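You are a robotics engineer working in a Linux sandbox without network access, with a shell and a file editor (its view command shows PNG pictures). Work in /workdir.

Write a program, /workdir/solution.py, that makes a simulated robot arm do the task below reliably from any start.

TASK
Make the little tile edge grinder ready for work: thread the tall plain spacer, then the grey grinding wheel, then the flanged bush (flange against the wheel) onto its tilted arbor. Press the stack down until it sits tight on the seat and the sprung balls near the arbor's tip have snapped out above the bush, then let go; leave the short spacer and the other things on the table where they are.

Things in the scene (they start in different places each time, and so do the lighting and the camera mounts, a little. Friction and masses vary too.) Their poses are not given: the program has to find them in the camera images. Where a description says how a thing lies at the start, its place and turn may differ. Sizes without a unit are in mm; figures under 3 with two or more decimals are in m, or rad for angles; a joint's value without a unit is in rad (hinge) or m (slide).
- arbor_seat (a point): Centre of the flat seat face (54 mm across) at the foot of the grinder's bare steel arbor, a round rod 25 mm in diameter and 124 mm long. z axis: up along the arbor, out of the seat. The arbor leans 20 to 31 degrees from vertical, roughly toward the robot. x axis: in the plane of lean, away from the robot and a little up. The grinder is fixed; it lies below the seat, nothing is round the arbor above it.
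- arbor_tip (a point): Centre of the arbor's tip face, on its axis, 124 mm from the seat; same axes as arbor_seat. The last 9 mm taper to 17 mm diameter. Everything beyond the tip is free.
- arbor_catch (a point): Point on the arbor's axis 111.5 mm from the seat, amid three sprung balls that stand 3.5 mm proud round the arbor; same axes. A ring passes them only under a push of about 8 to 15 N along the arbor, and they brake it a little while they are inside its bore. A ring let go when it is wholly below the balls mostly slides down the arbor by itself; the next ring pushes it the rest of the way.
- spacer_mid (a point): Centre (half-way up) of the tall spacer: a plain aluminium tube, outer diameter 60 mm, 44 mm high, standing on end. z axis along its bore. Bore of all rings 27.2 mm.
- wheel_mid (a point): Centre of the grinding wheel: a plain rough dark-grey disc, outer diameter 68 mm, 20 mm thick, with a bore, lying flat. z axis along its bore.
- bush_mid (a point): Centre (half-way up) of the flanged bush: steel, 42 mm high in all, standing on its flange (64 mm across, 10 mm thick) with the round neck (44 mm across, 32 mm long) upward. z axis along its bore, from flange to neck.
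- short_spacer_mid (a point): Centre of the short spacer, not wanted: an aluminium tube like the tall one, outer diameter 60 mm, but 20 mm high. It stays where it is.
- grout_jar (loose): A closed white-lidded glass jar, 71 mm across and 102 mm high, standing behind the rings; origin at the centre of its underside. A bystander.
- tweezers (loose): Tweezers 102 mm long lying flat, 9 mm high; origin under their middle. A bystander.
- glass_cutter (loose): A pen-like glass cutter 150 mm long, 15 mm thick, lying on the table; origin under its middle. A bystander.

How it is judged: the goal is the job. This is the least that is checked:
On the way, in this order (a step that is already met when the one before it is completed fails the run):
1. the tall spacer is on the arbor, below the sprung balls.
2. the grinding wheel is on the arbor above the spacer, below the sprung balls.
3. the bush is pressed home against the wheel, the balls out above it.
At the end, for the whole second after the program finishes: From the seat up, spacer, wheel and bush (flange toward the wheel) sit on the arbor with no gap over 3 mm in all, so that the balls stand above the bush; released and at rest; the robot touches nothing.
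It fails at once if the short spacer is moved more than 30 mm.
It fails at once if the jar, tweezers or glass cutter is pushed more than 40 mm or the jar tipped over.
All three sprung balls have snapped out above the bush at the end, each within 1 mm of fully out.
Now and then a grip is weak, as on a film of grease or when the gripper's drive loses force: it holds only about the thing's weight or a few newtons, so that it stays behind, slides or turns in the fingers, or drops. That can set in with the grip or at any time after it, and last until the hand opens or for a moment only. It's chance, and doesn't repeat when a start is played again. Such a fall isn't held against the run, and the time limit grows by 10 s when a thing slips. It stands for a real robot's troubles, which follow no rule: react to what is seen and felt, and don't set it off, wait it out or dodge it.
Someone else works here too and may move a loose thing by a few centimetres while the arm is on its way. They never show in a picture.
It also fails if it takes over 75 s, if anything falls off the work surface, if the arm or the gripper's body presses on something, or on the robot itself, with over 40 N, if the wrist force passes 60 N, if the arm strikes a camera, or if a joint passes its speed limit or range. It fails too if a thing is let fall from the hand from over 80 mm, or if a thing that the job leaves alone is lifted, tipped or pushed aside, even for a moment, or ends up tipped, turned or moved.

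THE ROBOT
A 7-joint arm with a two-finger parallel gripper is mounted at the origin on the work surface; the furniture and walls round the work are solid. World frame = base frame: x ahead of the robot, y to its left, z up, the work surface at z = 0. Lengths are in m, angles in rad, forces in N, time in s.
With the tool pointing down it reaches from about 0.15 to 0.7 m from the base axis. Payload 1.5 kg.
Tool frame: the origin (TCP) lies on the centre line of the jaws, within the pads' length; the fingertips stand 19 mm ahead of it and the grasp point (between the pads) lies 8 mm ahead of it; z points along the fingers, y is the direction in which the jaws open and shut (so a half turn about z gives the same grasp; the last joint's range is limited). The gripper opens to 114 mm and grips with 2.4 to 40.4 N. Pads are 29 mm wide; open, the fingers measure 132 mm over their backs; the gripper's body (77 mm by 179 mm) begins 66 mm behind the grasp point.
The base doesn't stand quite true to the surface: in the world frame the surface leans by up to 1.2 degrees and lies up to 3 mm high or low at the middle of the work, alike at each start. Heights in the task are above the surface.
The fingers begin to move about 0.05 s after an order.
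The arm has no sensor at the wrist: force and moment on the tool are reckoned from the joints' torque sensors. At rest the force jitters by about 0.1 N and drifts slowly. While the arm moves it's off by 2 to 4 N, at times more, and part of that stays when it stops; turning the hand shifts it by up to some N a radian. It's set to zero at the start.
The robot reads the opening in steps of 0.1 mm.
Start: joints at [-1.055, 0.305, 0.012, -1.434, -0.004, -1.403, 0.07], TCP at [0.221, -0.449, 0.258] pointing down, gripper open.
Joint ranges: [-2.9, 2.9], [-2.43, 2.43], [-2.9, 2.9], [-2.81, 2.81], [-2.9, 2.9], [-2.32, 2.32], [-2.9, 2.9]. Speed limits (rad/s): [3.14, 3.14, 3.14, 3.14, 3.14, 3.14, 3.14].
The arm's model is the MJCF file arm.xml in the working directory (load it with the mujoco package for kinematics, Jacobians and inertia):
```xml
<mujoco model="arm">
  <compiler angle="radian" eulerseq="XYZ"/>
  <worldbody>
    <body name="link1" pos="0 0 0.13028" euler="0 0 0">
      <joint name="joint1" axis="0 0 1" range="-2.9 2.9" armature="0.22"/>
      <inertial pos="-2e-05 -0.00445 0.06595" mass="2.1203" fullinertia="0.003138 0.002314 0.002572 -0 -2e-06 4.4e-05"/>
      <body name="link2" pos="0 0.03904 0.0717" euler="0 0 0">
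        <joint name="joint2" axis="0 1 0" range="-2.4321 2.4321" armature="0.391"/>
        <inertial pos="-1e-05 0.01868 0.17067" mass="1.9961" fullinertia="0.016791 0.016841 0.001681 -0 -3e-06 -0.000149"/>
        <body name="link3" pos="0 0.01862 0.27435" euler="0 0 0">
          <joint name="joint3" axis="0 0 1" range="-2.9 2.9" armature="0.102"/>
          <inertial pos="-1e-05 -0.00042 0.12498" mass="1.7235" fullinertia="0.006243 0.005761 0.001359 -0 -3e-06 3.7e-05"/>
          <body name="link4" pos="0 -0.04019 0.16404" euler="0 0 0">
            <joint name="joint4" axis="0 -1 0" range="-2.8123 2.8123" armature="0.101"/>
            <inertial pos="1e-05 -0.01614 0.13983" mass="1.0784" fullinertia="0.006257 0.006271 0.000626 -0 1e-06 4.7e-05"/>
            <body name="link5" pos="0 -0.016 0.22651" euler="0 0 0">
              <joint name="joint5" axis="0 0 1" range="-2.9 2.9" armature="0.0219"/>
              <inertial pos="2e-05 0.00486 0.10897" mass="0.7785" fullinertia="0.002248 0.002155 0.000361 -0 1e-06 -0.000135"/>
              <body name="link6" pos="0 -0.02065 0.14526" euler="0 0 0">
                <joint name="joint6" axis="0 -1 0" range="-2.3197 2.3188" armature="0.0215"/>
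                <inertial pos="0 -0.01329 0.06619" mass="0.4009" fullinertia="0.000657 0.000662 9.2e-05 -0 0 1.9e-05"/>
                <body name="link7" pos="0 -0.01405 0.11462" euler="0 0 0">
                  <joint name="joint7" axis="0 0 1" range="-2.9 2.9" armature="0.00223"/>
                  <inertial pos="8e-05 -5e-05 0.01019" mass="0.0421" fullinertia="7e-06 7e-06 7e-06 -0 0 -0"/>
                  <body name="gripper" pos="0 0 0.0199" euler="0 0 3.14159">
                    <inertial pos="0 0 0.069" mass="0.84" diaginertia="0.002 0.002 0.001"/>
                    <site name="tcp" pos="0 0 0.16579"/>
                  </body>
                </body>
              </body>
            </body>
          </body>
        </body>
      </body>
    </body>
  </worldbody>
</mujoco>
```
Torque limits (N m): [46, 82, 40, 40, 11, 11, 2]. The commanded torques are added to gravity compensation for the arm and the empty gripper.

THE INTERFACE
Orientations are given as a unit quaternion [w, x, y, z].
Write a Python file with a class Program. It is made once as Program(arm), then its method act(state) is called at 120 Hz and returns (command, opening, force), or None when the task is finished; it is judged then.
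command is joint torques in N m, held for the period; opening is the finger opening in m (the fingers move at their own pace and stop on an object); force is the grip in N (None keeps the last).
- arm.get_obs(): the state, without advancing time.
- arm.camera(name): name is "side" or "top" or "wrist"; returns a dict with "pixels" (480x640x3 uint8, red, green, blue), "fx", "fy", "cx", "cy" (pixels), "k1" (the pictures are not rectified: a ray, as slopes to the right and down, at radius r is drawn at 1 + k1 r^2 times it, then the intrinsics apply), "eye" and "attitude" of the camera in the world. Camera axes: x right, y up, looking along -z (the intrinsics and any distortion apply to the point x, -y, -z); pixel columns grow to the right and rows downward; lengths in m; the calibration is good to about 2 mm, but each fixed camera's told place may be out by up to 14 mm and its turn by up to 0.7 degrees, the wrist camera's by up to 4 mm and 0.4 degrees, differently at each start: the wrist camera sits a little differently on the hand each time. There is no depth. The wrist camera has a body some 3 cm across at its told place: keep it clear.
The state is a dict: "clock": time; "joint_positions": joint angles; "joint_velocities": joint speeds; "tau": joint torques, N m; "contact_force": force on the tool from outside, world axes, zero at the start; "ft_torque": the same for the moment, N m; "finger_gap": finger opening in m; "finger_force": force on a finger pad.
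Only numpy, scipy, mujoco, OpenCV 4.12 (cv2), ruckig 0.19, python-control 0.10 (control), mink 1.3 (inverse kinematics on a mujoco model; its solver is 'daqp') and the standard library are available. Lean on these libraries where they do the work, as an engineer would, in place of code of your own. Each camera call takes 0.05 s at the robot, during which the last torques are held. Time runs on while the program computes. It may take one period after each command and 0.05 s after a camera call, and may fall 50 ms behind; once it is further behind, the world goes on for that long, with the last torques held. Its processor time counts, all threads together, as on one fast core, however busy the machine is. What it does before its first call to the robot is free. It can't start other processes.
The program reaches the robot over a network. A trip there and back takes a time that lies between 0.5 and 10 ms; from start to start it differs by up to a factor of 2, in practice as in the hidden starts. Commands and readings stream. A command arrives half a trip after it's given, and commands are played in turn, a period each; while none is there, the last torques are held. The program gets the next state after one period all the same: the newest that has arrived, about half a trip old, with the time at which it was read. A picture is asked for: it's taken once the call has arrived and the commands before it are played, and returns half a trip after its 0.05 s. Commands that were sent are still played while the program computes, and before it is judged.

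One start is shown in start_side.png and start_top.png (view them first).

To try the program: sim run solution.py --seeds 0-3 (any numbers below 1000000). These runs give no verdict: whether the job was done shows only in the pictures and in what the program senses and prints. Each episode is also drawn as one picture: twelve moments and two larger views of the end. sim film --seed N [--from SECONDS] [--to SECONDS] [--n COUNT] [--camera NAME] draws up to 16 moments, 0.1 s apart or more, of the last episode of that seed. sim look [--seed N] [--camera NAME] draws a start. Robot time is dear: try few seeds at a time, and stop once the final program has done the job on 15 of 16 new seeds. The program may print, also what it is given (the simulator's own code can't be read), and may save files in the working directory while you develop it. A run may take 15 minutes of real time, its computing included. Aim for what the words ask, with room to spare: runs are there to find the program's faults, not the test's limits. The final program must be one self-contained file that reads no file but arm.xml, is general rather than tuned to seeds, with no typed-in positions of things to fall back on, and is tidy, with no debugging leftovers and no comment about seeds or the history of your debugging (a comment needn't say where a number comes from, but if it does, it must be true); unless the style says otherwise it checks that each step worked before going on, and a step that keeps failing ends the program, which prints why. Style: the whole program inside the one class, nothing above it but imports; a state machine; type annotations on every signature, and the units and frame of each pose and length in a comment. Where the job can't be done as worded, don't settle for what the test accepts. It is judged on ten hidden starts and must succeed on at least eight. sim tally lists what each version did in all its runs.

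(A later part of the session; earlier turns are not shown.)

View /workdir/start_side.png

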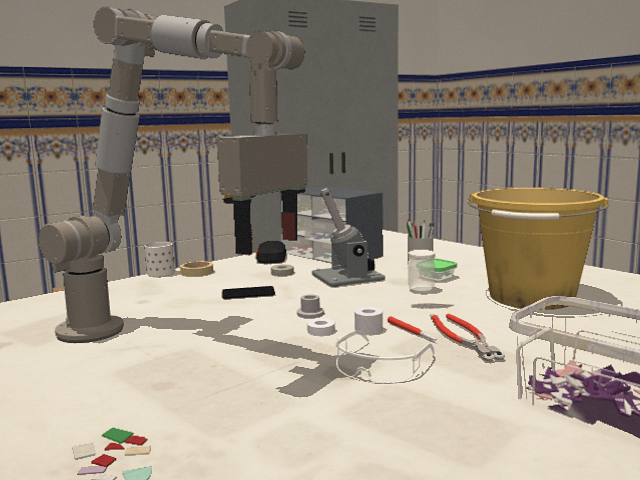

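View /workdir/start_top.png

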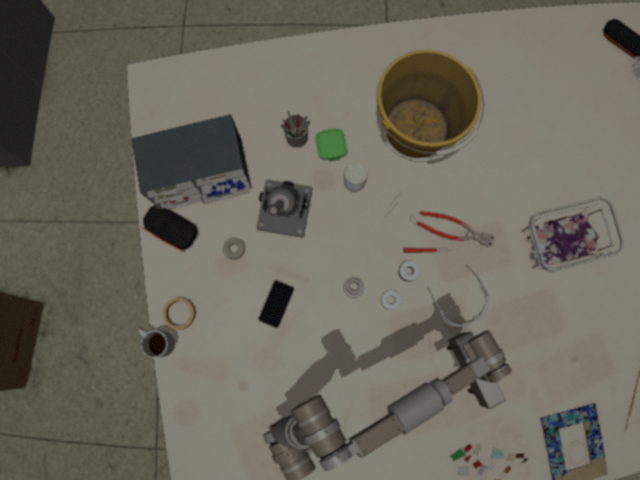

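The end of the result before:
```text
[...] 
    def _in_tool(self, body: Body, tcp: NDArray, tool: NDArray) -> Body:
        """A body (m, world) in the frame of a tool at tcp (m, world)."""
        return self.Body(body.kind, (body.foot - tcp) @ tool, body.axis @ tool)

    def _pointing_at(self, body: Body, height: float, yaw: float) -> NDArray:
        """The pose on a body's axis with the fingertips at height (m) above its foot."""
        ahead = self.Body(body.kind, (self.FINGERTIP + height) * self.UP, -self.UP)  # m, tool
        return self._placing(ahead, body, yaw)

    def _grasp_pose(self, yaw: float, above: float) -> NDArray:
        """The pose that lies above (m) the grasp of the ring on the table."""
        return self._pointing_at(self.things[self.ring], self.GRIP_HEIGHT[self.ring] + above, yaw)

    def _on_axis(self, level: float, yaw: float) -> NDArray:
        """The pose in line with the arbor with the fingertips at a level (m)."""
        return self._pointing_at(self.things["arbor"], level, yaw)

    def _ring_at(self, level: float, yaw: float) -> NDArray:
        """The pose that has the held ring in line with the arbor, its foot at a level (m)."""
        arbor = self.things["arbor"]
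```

```bash
cd /workdir && sed -n 520,800p solution.py; ls -t pics | head -30
```

```bash
cd /workdir && sim film --seed 315 --from 0 --to 70 --n 2 --camera top
```

```text
        arbor = self.things["arbor"]
        return self._shifted(self._placing(self.held, arbor, yaw), level * arbor.axis)

    def _overhead(self, pose: NDArray) -> NDArray:
        """The pose raised clear of the arbor's tip, leaning out where the arm's reach asks it."""
        arbor = self.things["arbor"]
        safe = (arbor.foot + self.TIP_LEVEL * arbor.axis)[2] + 0.06  # m, world z
        raised = self._shifted(pose, max(safe - pose[2], 0.0) * self.UP)  # m and rad, world
        lean = min((np.hypot(*pose[:2]) - 0.6) / 0.3, 0.45)  # rad
        if lean > np.hypot(*pose[3:5]):
            raised[3:5] = lean * self._unit(np.array([pose[1], -pose[0]]))
        return raised

    def _level(self, point: NDArray) -> float:
        """Level (m) of a point (m, world)."""
        arbor = self.things["arbor"]
        return float((point - arbor.foot) @ arbor.axis)

    def _height(self) -> float:
        """Height (m) of the ring in work."""
        return self.SHAPES[self.ring][-1][1]

    def _grip_width(self) -> float:
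        """Diameter (m) of the ring in work where it is gripped."""
        return 2 * self.SHAPES[self.ring][-1][2]

    def _thread_yaw(self) -> float:
        """The nearer yaw (rad) with the jaws in the plane of lean: the ring rests on a pad."""
        lean = self._heading(-self.things["arbor"].axis)
        return lean + np.copysign(np.pi / 2, self.pose[5] - lean)

    def _grasp_yaw(self, view: View) -> float:
        """A yaw (rad) with room for the hand that needs little turning before and after."""
        yaws = self._heading(self.things[self.ring].foot) + np.linspace(-2.75, 2.85, 29)
        lean = self._heading(-self.things["arbor"].axis)
        turning = abs(yaws - self.pose[5]) + abs(abs(yaws - lean) - np.pi / 2)
        return float(yaws[np.argmin(self._crowding(view, yaws) + 0.1 * turning)])

    @staticmethod
    def _beside_hand(offsets: NDArray, yaws: NDArray | float) -> tuple[NDArray, NDArray]:
        """Tool x and |y| (m) of offsets from a grasp (m, world), a row for each yaw (rad)."""
        x, y, _ = offsets.T
        yaws = np.atleast_1d(yaws)[:, None]
        return x * np.cos(yaws) + y * np.sin(yaws), abs(x * np.sin(yaws) - y * np.cos(yaws))

    def _room(self, place: NDArray, yaws: NDArray | float) -> NDArray:
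        """Gap (m) from the hand to tall things, for grasps at place (m, world) and yaws (rad)."""
        arbor = self.things["arbor"]
        # Tall things as discs: centre (m, world) and radius (m). The first is the motor.
        discs = [(arbor.foot + level * arbor.axis, radius) for level, radius in
                 ((-0.04, 0.075), (0.0, 0.045), (0.064, 0.035), (0.124, 0.016))]
        if self.jar is not None:
            discs.append((self.jar, self.JAR_RADIUS))
        x, y = self._beside_hand(np.array([centre for centre, _ in discs]) - place, yaws)
        to_body = np.hypot(np.maximum(abs(x) - self.BODY_HALF_X, 0),
                           np.maximum(y - self.BODY_HALF_Y, 0))  # m
        to_camera = np.hypot(x - self.CAMERA_X, y) - self.CAMERA_RADIUS  # m
        return (np.minimum(to_body, to_camera) - [radius for _, radius in discs]).min(axis=1)

    def _overhang(self, yaws: NDArray | float) -> NDArray:
        """How far (m) the gripper's body or camera juts out of the work area at yaws (rad)."""
        foot = self.things[self.ring].foot  # m, world
        turn = np.atleast_1d(yaws) - self._heading(foot)
        body = self.BODY_HALF_X * abs(np.cos(turn)) + self.BODY_HALF_Y * abs(np.sin(turn))  # m
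        camera = self.CAMERA_X * np.cos(turn) + self.CAMERA_RADIUS  # m
        return np.maximum(np.hypot(*foot[:2]) + np.maximum(body, camera) - self.WORK_RADIUS, 0)

    def _crowding(self, view: View, yaws: NDArray | float) -> NDArray:
        """For grasps at yaws (rad): 0 with ample room for body and fingers, over 1 when tight."""
        foot = self.things[self.ring].foot  # m, world
        x, y = self._beside_hand(self._clutter(view, foot) - foot, yaws)
        pad = self._grip_width() / 2 + self.FINGER_ROOM  # the open finger's, m, tool y
        under = (abs(x) < 0.02) & (y > pad - 0.003) & (y < pad + 0.018)
        return (np.maximum(2 - self._room(foot, yaws) / 0.02, 0) ** 2
                + np.minimum(under.sum(axis=1) / 20, 2.5)
                + (self._overhang(yaws) / 0.045) ** 2
                + sum(3 * np.cos(yaws - yaw) ** 4 for yaw in self.blocked_yaws))

    def _inner_place(self) -> Body | None:
        """The ring in work a little nearer the robot (m, world), if there is room to take it."""
        foot = self.things[self.ring].foot  # m, world
        place = self._standing(self.ring, foot[:2] - 0.06 * self._unit(foot[:2]))  # m, world
        room = min(self._room(at, self._heading(foot)) for at in (foot, place.foot))  # m
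        clutter = self._clutter(self._closest_view(), place.foot) - place.foot  # m, world axes
        in_way = np.count_nonzero(np.linalg.norm(clutter, axis=1) < 0.06)
        return place if room > 0.02 and in_way < 30 else None

    # ---------------------------------------------------------------- motion

    def _sense(self, state: dict[str, Any]) -> None:
        """Takes in a reading. Angles are read at the links and speeds at the motors."""
        last, self.sensed = self.sensed or state, state
        elapsed = state["clock"] - last["clock"]  # s
        if elapsed > self.PERIOD / 4:
            self.link_speed = (state["joint_positions"] - last["joint_positions"]) / elapsed
            motor_speed = (state["joint_velocities"] + last["joint_velocities"]) / 2
            windup = self.windup * np.exp(-elapsed) + (motor_speed - self.link_speed) * elapsed
            self.windup = np.clip(windup, -self.PLAY, self.PLAY)
            self.force += 0.2 * (state["contact_force"] - self.force)
        self.data.qpos[:] = state["joint_positions"]
        self.data.qvel[:] = 0
        mujoco.mj_forward(self.model, self.data)
        self.tcp = self.data.site("tcp").xpos.copy()
        self.tool = self.data.site("tcp").xmat.reshape(3, 3).copy()

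    def _servo(self) -> NDArray:
        """Joint torques (N m) that follow the commanded pose and add the commanded push."""
        self.tcp_task.set_target(mink.SE3.from_rotation_and_translation(
            mink.SO3.from_matrix(self._tool_axes(self.pose)), self.pose[:3]))
        # Servoing the motors' angles keeps the links from rattling in the gears' play.
        error = self.reference.q - self.sensed["joint_positions"] - self.windup  # rad
        error = np.clip(error, -0.05, 0.05)
        speed = mink.solve_ik(self.reference, [self.tcp_task, self.elbow_task], self.PERIOD,
                              "daqp", damping=1e-8, limits=self.limits)  # rad/s
        self.reference.integrate_inplace(speed, self.PERIOD)
        last_speed, self.reference_speed = self.reference_speed, speed

        gravity = self.data.qfrc_bias.copy()
        self.data.qvel[:] = speed
        self.data.qacc[:] = np.clip((speed - last_speed) / self.PERIOD, -12, 12)
        mujoco.mj_inverse(self.model, self.data)
        jacobian = np.zeros((3, 7))
        mujoco.mj_jacSite(self.model, self.data, jacobian, None, self.model.site("tcp").id)
        friction = self.DRY_FRICTION + self.LOAD_FRICTION * abs(gravity)
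        if not (self.yielding or self.parked):
            self.integral = np.clip(self.integral + 2.5 * self.STIFFNESS * error * self.PERIOD,
                                    -2 * friction, 2 * friction)
        motor_speed = self.sensed["joint_velocities"]  # rad/s
        torque = (self.data.qfrc_inverse - gravity + self.push @ jacobian
                  + self.STIFFNESS * error + self.integral
                  + self.MOTOR_DAMPING * ((speed + last_speed) / 2 - motor_speed)
                  + self.LINK_DAMPING * (last_speed - self.link_speed)
                  + self.VISCOUS_FRICTION * speed
                  + 0.8 * friction * np.tanh((speed + 3 * error) / 0.006))
        limit = 0.5 * (friction if self.parked else self.TORQUE_LIMIT)  # N m
        return np.clip(torque, -limit, limit)

    def _wait(self, seconds: float) -> Steps:
        for _ in range(round(seconds / self.PERIOD)):
            yield

    def _move(self, *poses: NDArray, speed: float = 0.5,
              stop: Callable[[], bool] | None = None) -> Steps:
        """Moves through the poses at speed (m/s), rounding the corners; False if stopped."""
        self.parked = False
        legs, begin, end = [], 0.0, 0.0
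        for step in np.diff([self.pose, *poses], axis=0):
            request = ruckig.InputParameter(1)
            size = max(np.linalg.norm(step[:3]), np.hypot(*step[3:5]) / 3, abs(step[5]) / 4, 1e-4)
            request.target_position = [size]  # m, turns counted as an equivalent length
            request.max_velocity = [speed]
            request.max_acceleration = [1.5]
            request.max_jerk = [12.0]
            leg = ruckig.Trajectory(1)
            ruckig.Ruckig(1).calculate(request, leg)
            begin = max(end - 0.3, begin)
            end = max(end, begin + leg.duration)
            legs.append((begin, leg, step / size))
        start, clock, pace, stopped = self.pose, 0.0, 1.0, False
        while clock < end and pace > 0:
            stopped = stopped or (stop is not None and stop())
            if stopped:
                pace = max(pace - 3.0 * self.PERIOD / speed, 0.0)
            else:
                spare = self.JOINT_SPEED - abs(self.reference_speed).max()  # rad/s
                pace = np.clip(pace + 0.1 * spare, 0.1, 1)
            clock += pace * self.PERIOD
            self.pose = start + sum(
                leg.at_time(min(max(clock - begin, 0.0), leg.duration))[0][0] * direction
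                for begin, leg, direction in legs)
            yield
        return not stopped

    def _push_to(self, goal: NDArray) -> Steps:
        """Slides down the arbor, soft sideways, to the goal pose or until a firm push stalls."""
        axis = self.things["arbor"].axis
        if not self.yielding:
            yield from self._wait(0.1)
            self.free_force = self.force.copy()
        self.yielding, self.parked = True, False
        target = (self.pose - goal)[:3] @ axis  # commanded distance left, m
        trail, push, speed = [], 0.0, 0.0  # measured distances left (m), N, m/s
        for _ in range(round(6.0 / self.PERIOD)):
            left = (self.tcp - goal[:3]) @ axis
            trail.append(left)
            felt = (self.force - self.free_force) @ axis  # N
            stalled = len(trail) > 40 and trail[-40] - left < 0.0003 and (felt > 25 or push > 29)
            if left < 0.001 or stalled:
                break
            wanted = np.clip(min(25 * (0.003 - (left - target)), 12 * target), 0.0, 0.05)
            speed += np.clip(wanted - speed, -0.008, 0.004)
            target -= speed * self.PERIOD
            rate = min(25000 * (left - target), 8 * (30 - felt))  # N/s
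            push = np.clip(push + rate * self.PERIOD, 0.0, 30.0)
            self.pose, self.push = self._shifted(goal, target * axis), -push * axis
            yield
        for share in np.linspace(1, 0, 18):
            self.pose = self._shifted(goal, (left + share * (target - left)) * axis)
            self.push = -share * push * axis
            yield

    def _bumped(self, force: float) -> Callable[[], bool]:
        """A test for the outside force having changed by more than force (N) from now."""
        before = self.force.copy()  # N, world

        def changed() -> bool:
            return bool(np.linalg.norm(self.force - before) > force)

        return changed

    def _fingers(self, opening: float) -> Steps:
        """Orders an opening (m) and waits until the fingers stand still."""
        self.opening = opening
        gaps = []  # m
        while len(gaps) < 18 or (abs(gaps[-1] - gaps[-8]) > 0.0003 and len(gaps) < 180):
            gaps.append(self.sensed["finger_gap"])
            yield

    def _release(self) -> Steps:
        yield from self._fingers(self._grip_width() + 2 * self.FINGER_ROOM)

    def _hand_empty(self) -> bool:
        return abs(self.sensed["finger_gap"] - self._grip_width()) > 0.005  # m

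    def _grip_firm(self) -> bool:
        """False once the pads' force has sagged or the ring has shifted between them."""
        shift = abs(self.sensed["finger_gap"] - self.grip_gap)  # m
        return self.sensed["finger_force"] > 0.9 * self.GRIP_FORCE and shift < 0.0003

    def _over_ring_place(self) -> bool:
        """Whether the hand is above the place where the ring stood."""
        return np.linalg.norm((self.tcp - self.things[self.ring].foot)[:2]) < 0.03  # m

    # ---------------------------------------------------------------- pictures

    def _scan(self, stations: Sequence[tuple[float, ...]]) -> Steps:
        """Returns views from the stations, high above the work, nearest end first."""
        views = []
        self.opening = 0.004  # m: shut fingers hide less
        for reach, heading, out, left in stations if self.pose[1] < 0 else stations[::-1]:
            x, y = np.cos(heading), np.sin(heading)
            pose = np.array([reach * x, reach * y, 0.35,  # m, world
                             left * x + out * y, left * y - out * x, heading])  # rad, world
            yield from self._move(pose)
            views.append((yield from self._look()))
        self.opening = self.FULL_OPENING
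        return views

    def _look(self) -> Steps:
        """Lets the arm settle and returns a View from the wrist camera."""
        yield from self._wait(0.15)
        self.parked = self._hand_empty()
        yield
        shot = self.arm.camera("wrist")
        image = cv2.GaussianBlur(shot["pixels"].astype(np.float32), (0, 0), 0.7)
        image *= 170 / np.percentile(image[::8, ::8], 75)
        clear = np.zeros(image.shape[:2], np.uint8)
        clear[3:-3, 3:-3] = 1
        turn = Rotation.from_quat(shot["attitude"], scalar_first=True).as_matrix() * [1, -1, -1]
        lens = np.array([shot[key] for key in ("fx", "fy", "cx", "cy", "k1")])
        view = self.View(image, self._edge_field(image), clear, lens, np.array(shot["eye"]), turn,
                         self.tcp, self.tool)
        half = self.sensed["finger_gap"] / 2  # m
        finger = np.array([(x, half + y, z) for x in (-0.018, 0.018) for y, z in  # m, tool
                           ((-0.003, 0.022), (0.012, 0.022), (-0.003, -0.058), (0.02, -0.058))])
        for corners in (finger, finger * [1, -1, 1]):
            self._hide(view, self.tcp + corners @ self.tool.T)
        clear[385:] = 0  # rows taken up by the gripper's body
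        self._sense(self.arm.get_obs())
        yield
        return view

    def _hide(self, view: View, points: NDArray) -> None:
        """Marks what lies behind the hull of points (m, world) as hidden in the view."""
        hull = cv2.convexHull(self._project(view, points).astype(np.int32))
        cv2.fillConvexPoly(view.clear, hull, 0)

    @staticmethod
    def _edge_field(image: NDArray) -> NDArray:
        """Cosine and sine of twice the gradient's direction, fading out on faint edges."""
        dx, dy = (cv2.Sobel(image, cv2.CV_32F, *order, scale=1 / 8) for order in ((1, 0), (0, 1)))
film_58_315.png
film_58_314.png
film_58_313.png
film_58_312.png
film_54_311.png
film_54_310.png
film_54_309.png
film_54_308.png
film_50_307.png
film_50_306.png
film_50_305.png
film_50_304.png
film_46_303.png
film_46_302.png
film_46_301.png
film_46_300.png
film_42_211.png
film_42_3.png
part_3_211.png
film_40_218.png
film_40_215.png
film_40_211.png
film_40_207.png
film_36_233.png
film_36_211.png
film_36_205.png
film_36_111.png
film_32_111.png
film_32_105.png
film_30_111.png
```

```text
picture: /workdir/pics/part_4_315.png
```

View /workdir/pics/part_4_315.png

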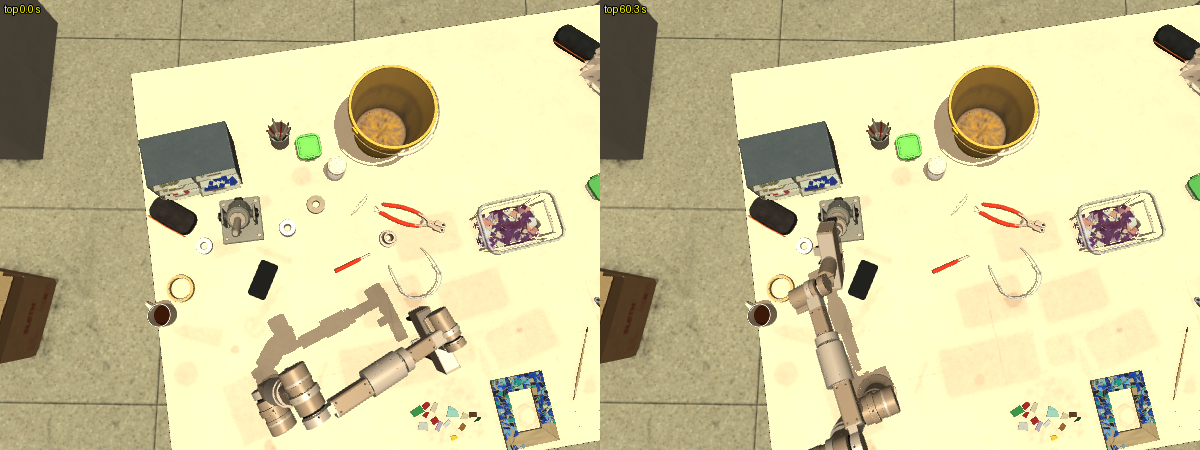

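```bash
cd /workdir && sim film --seed 315 --from 41 --to 52 --n 16 --camera wrist; for s in $(seq 300 314); do sim film --seed $s --from 0 --to 70 --n 2 --camera top; done > /tmp/parts.txt; cat /tmp/parts.txt
cat > dev/diff.py <<'E'
import sys,cv2,numpy as np
T=[]
for l in open('/tmp/parts.txt'):
    p=l.split()[-1];a=cv2.imread(p);w=a.shape[1]//2
    A,B=a[:,:w],a[:,w:]
    g=[cv2.cvtColor(x,cv2.COLOR_BGR2GRAY) for x in (A,B)]
    d=np.dstack([g[0],g[0],g[1]])[110:350,130:490]
    d=cv2.resize(d,None,fx=1.4,fy=1.4,interpolation=cv2.INTER_CUBIC);cv2.putText(d,p.split('_')[-1][:-4],(5,25),0,.8,(0,0,255),2);T.append(d)
while len(T)%4:T.append(T[0]*0)
cv2.imwrite('/tmp/m.png',np.vstack([np.hstack(T[i:i+4]) for i in range(0,len(T),4)]))
E
echo "picture: /workdir/pics/part_4_315.png" >> /tmp/parts.txt; python dev/diff.py
```

```text
picture: /workdir/pics/part_5_315.png
picture: /workdir/pics/part_6_300.png
picture: /workdir/pics/part_7_301.png
picture: /workdir/pics/part_8_302.png
picture: /workdir/pics/part_9_303.png
picture: /workdir/pics/part_10_304.png
picture: /workdir/pics/part_11_305.png
picture: /workdir/pics/part_12_306.png
picture: /workdir/pics/part_13_307.png
picture: /workdir/pics/part_14_308.png
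picture: /workdir/pics/part_15_309.png
picture: /workdir/pics/part_16_310.png
picture: /workdir/pics/part_17_311.png
picture: /workdir/pics/part_18_312.png
picture: /workdir/pics/part_19_313.png
picture: /workdir/pics/part_20_314.png
```

View /workdir/pics/part_5_315.png

View /tmp/m.png

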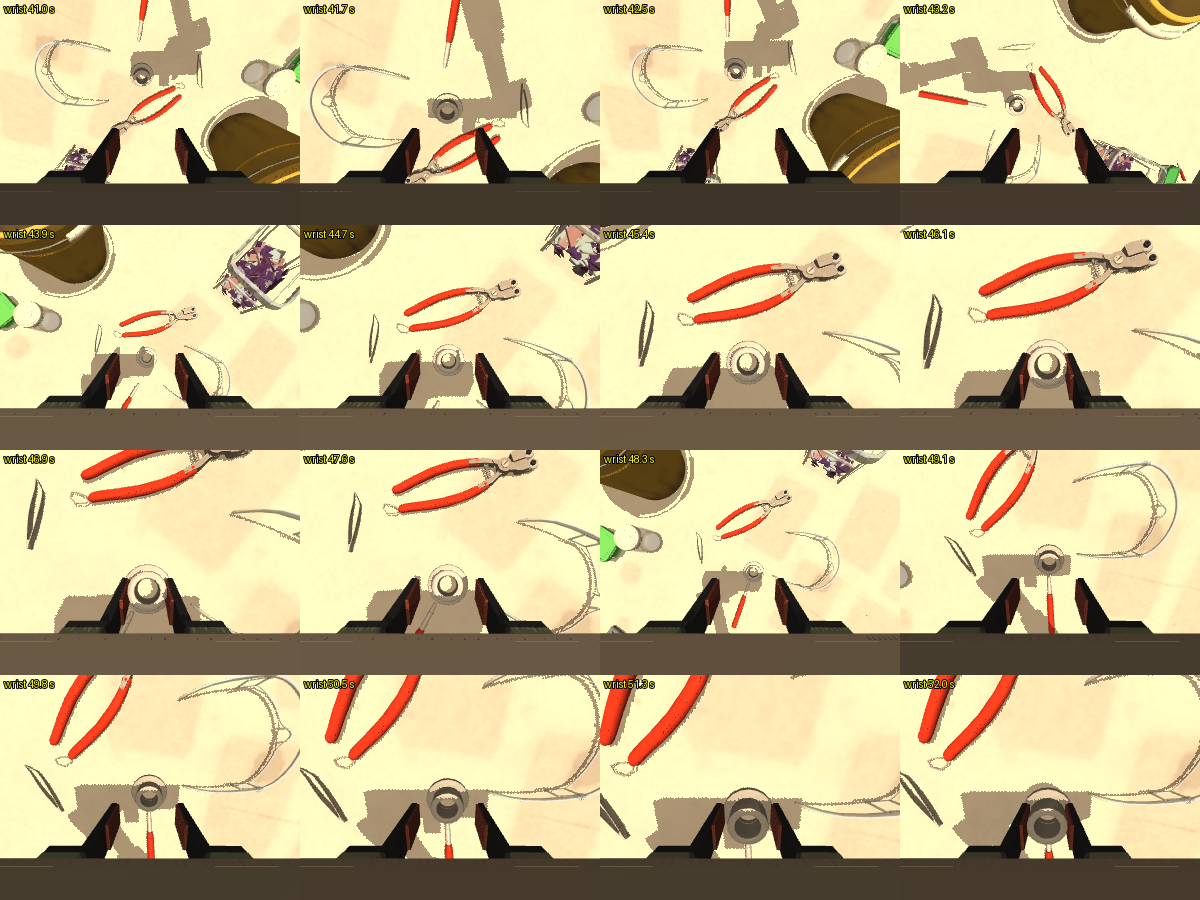

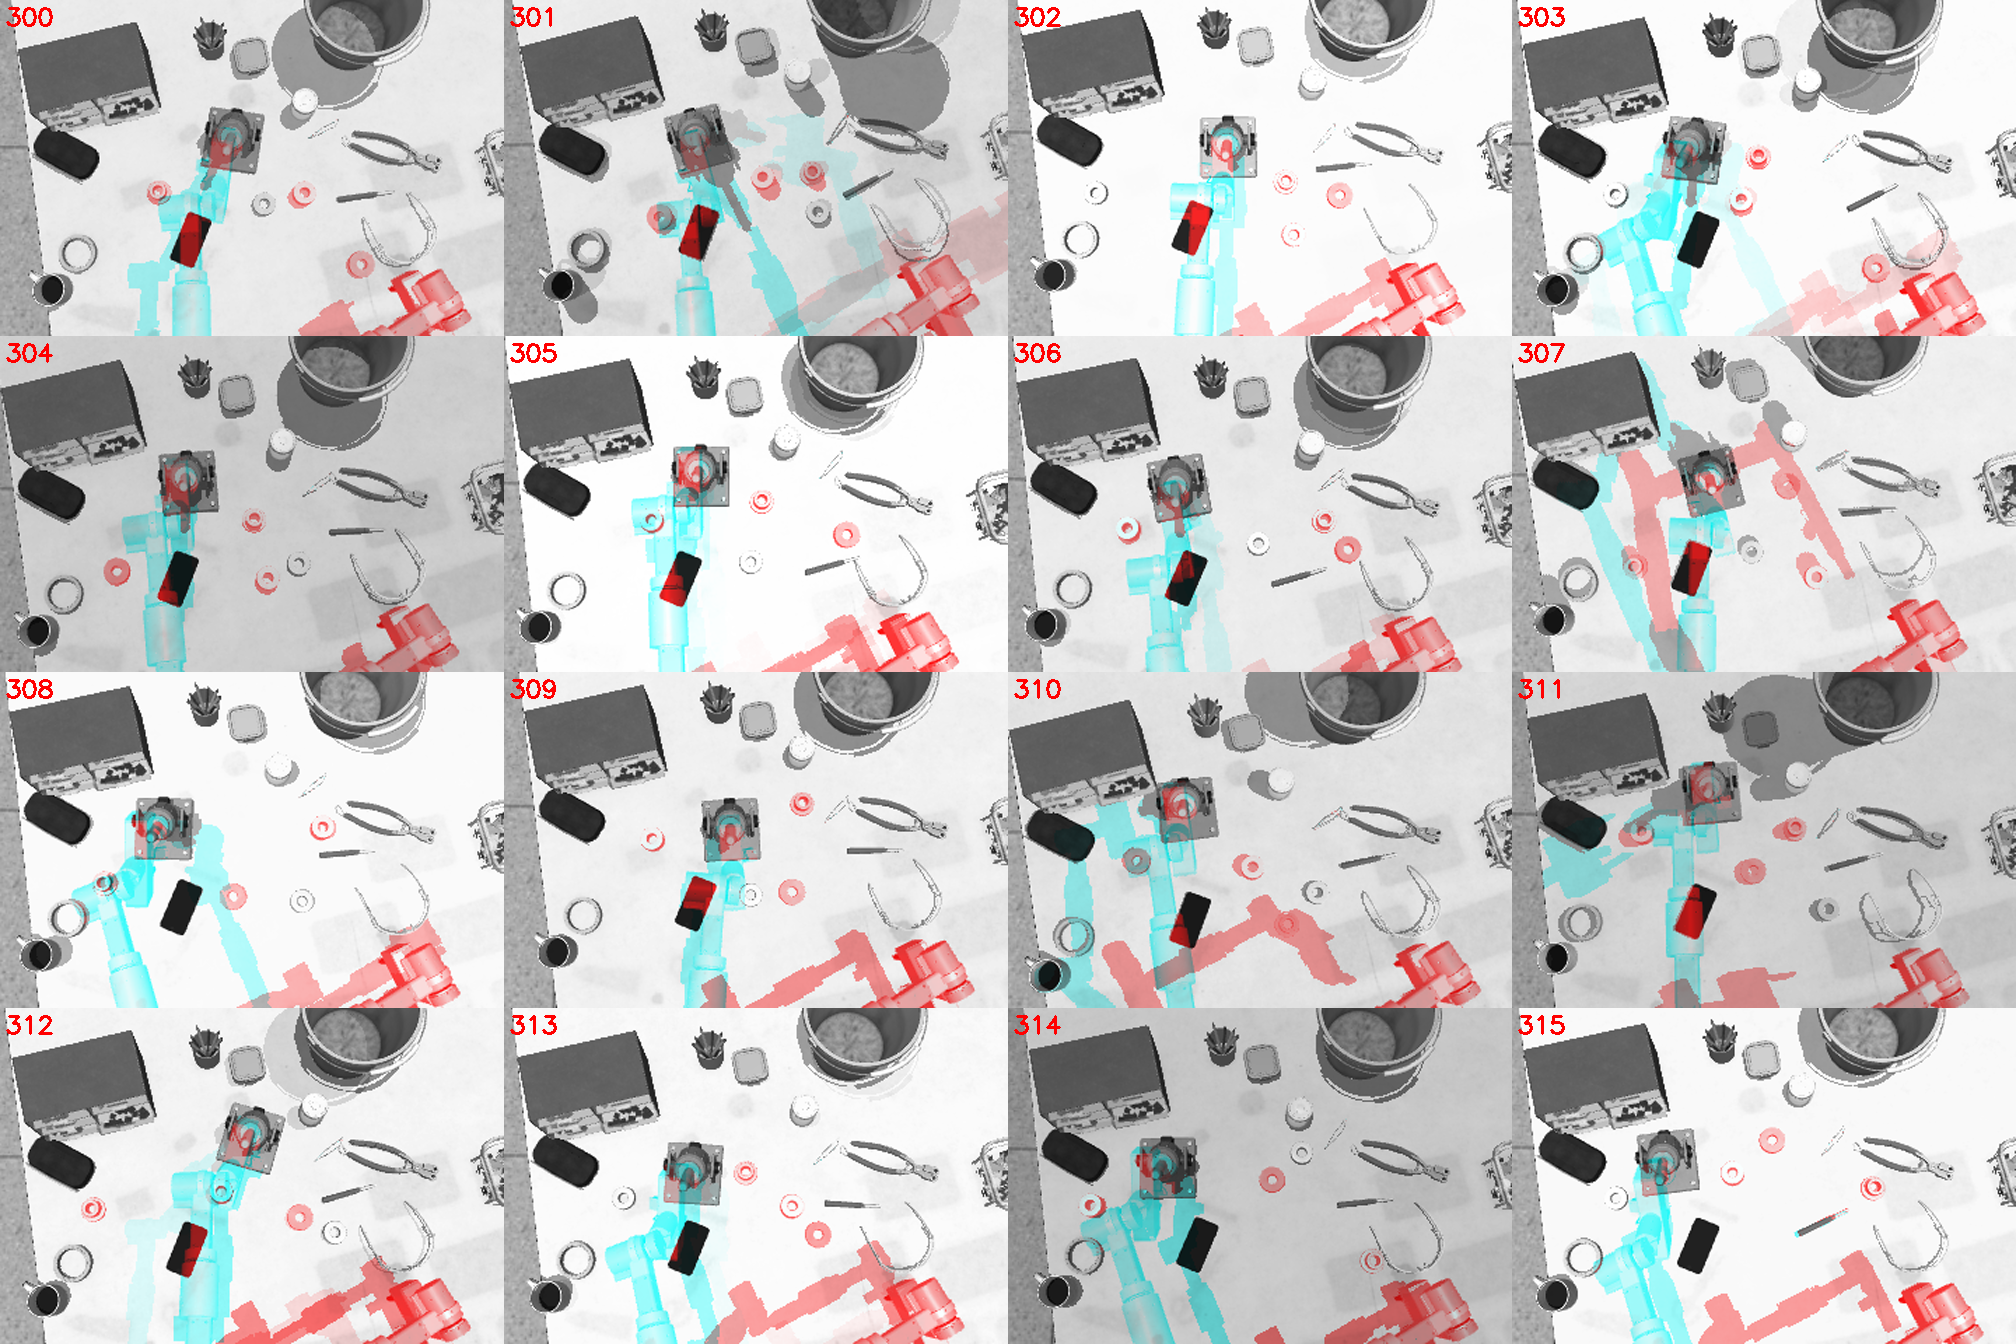

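```bash
cd /workdir && md5sum solution.py && sim tally | tail -1
```

```text
c7959eb2eb779164d373f20a5ef569f8  solution.py
version 18, solution.py as it stands: 16 runs, on seeds 300-315; peak wrist force 28 N, highest fall 22 mm, largest shift of a thing to be left alone 11 mm
```

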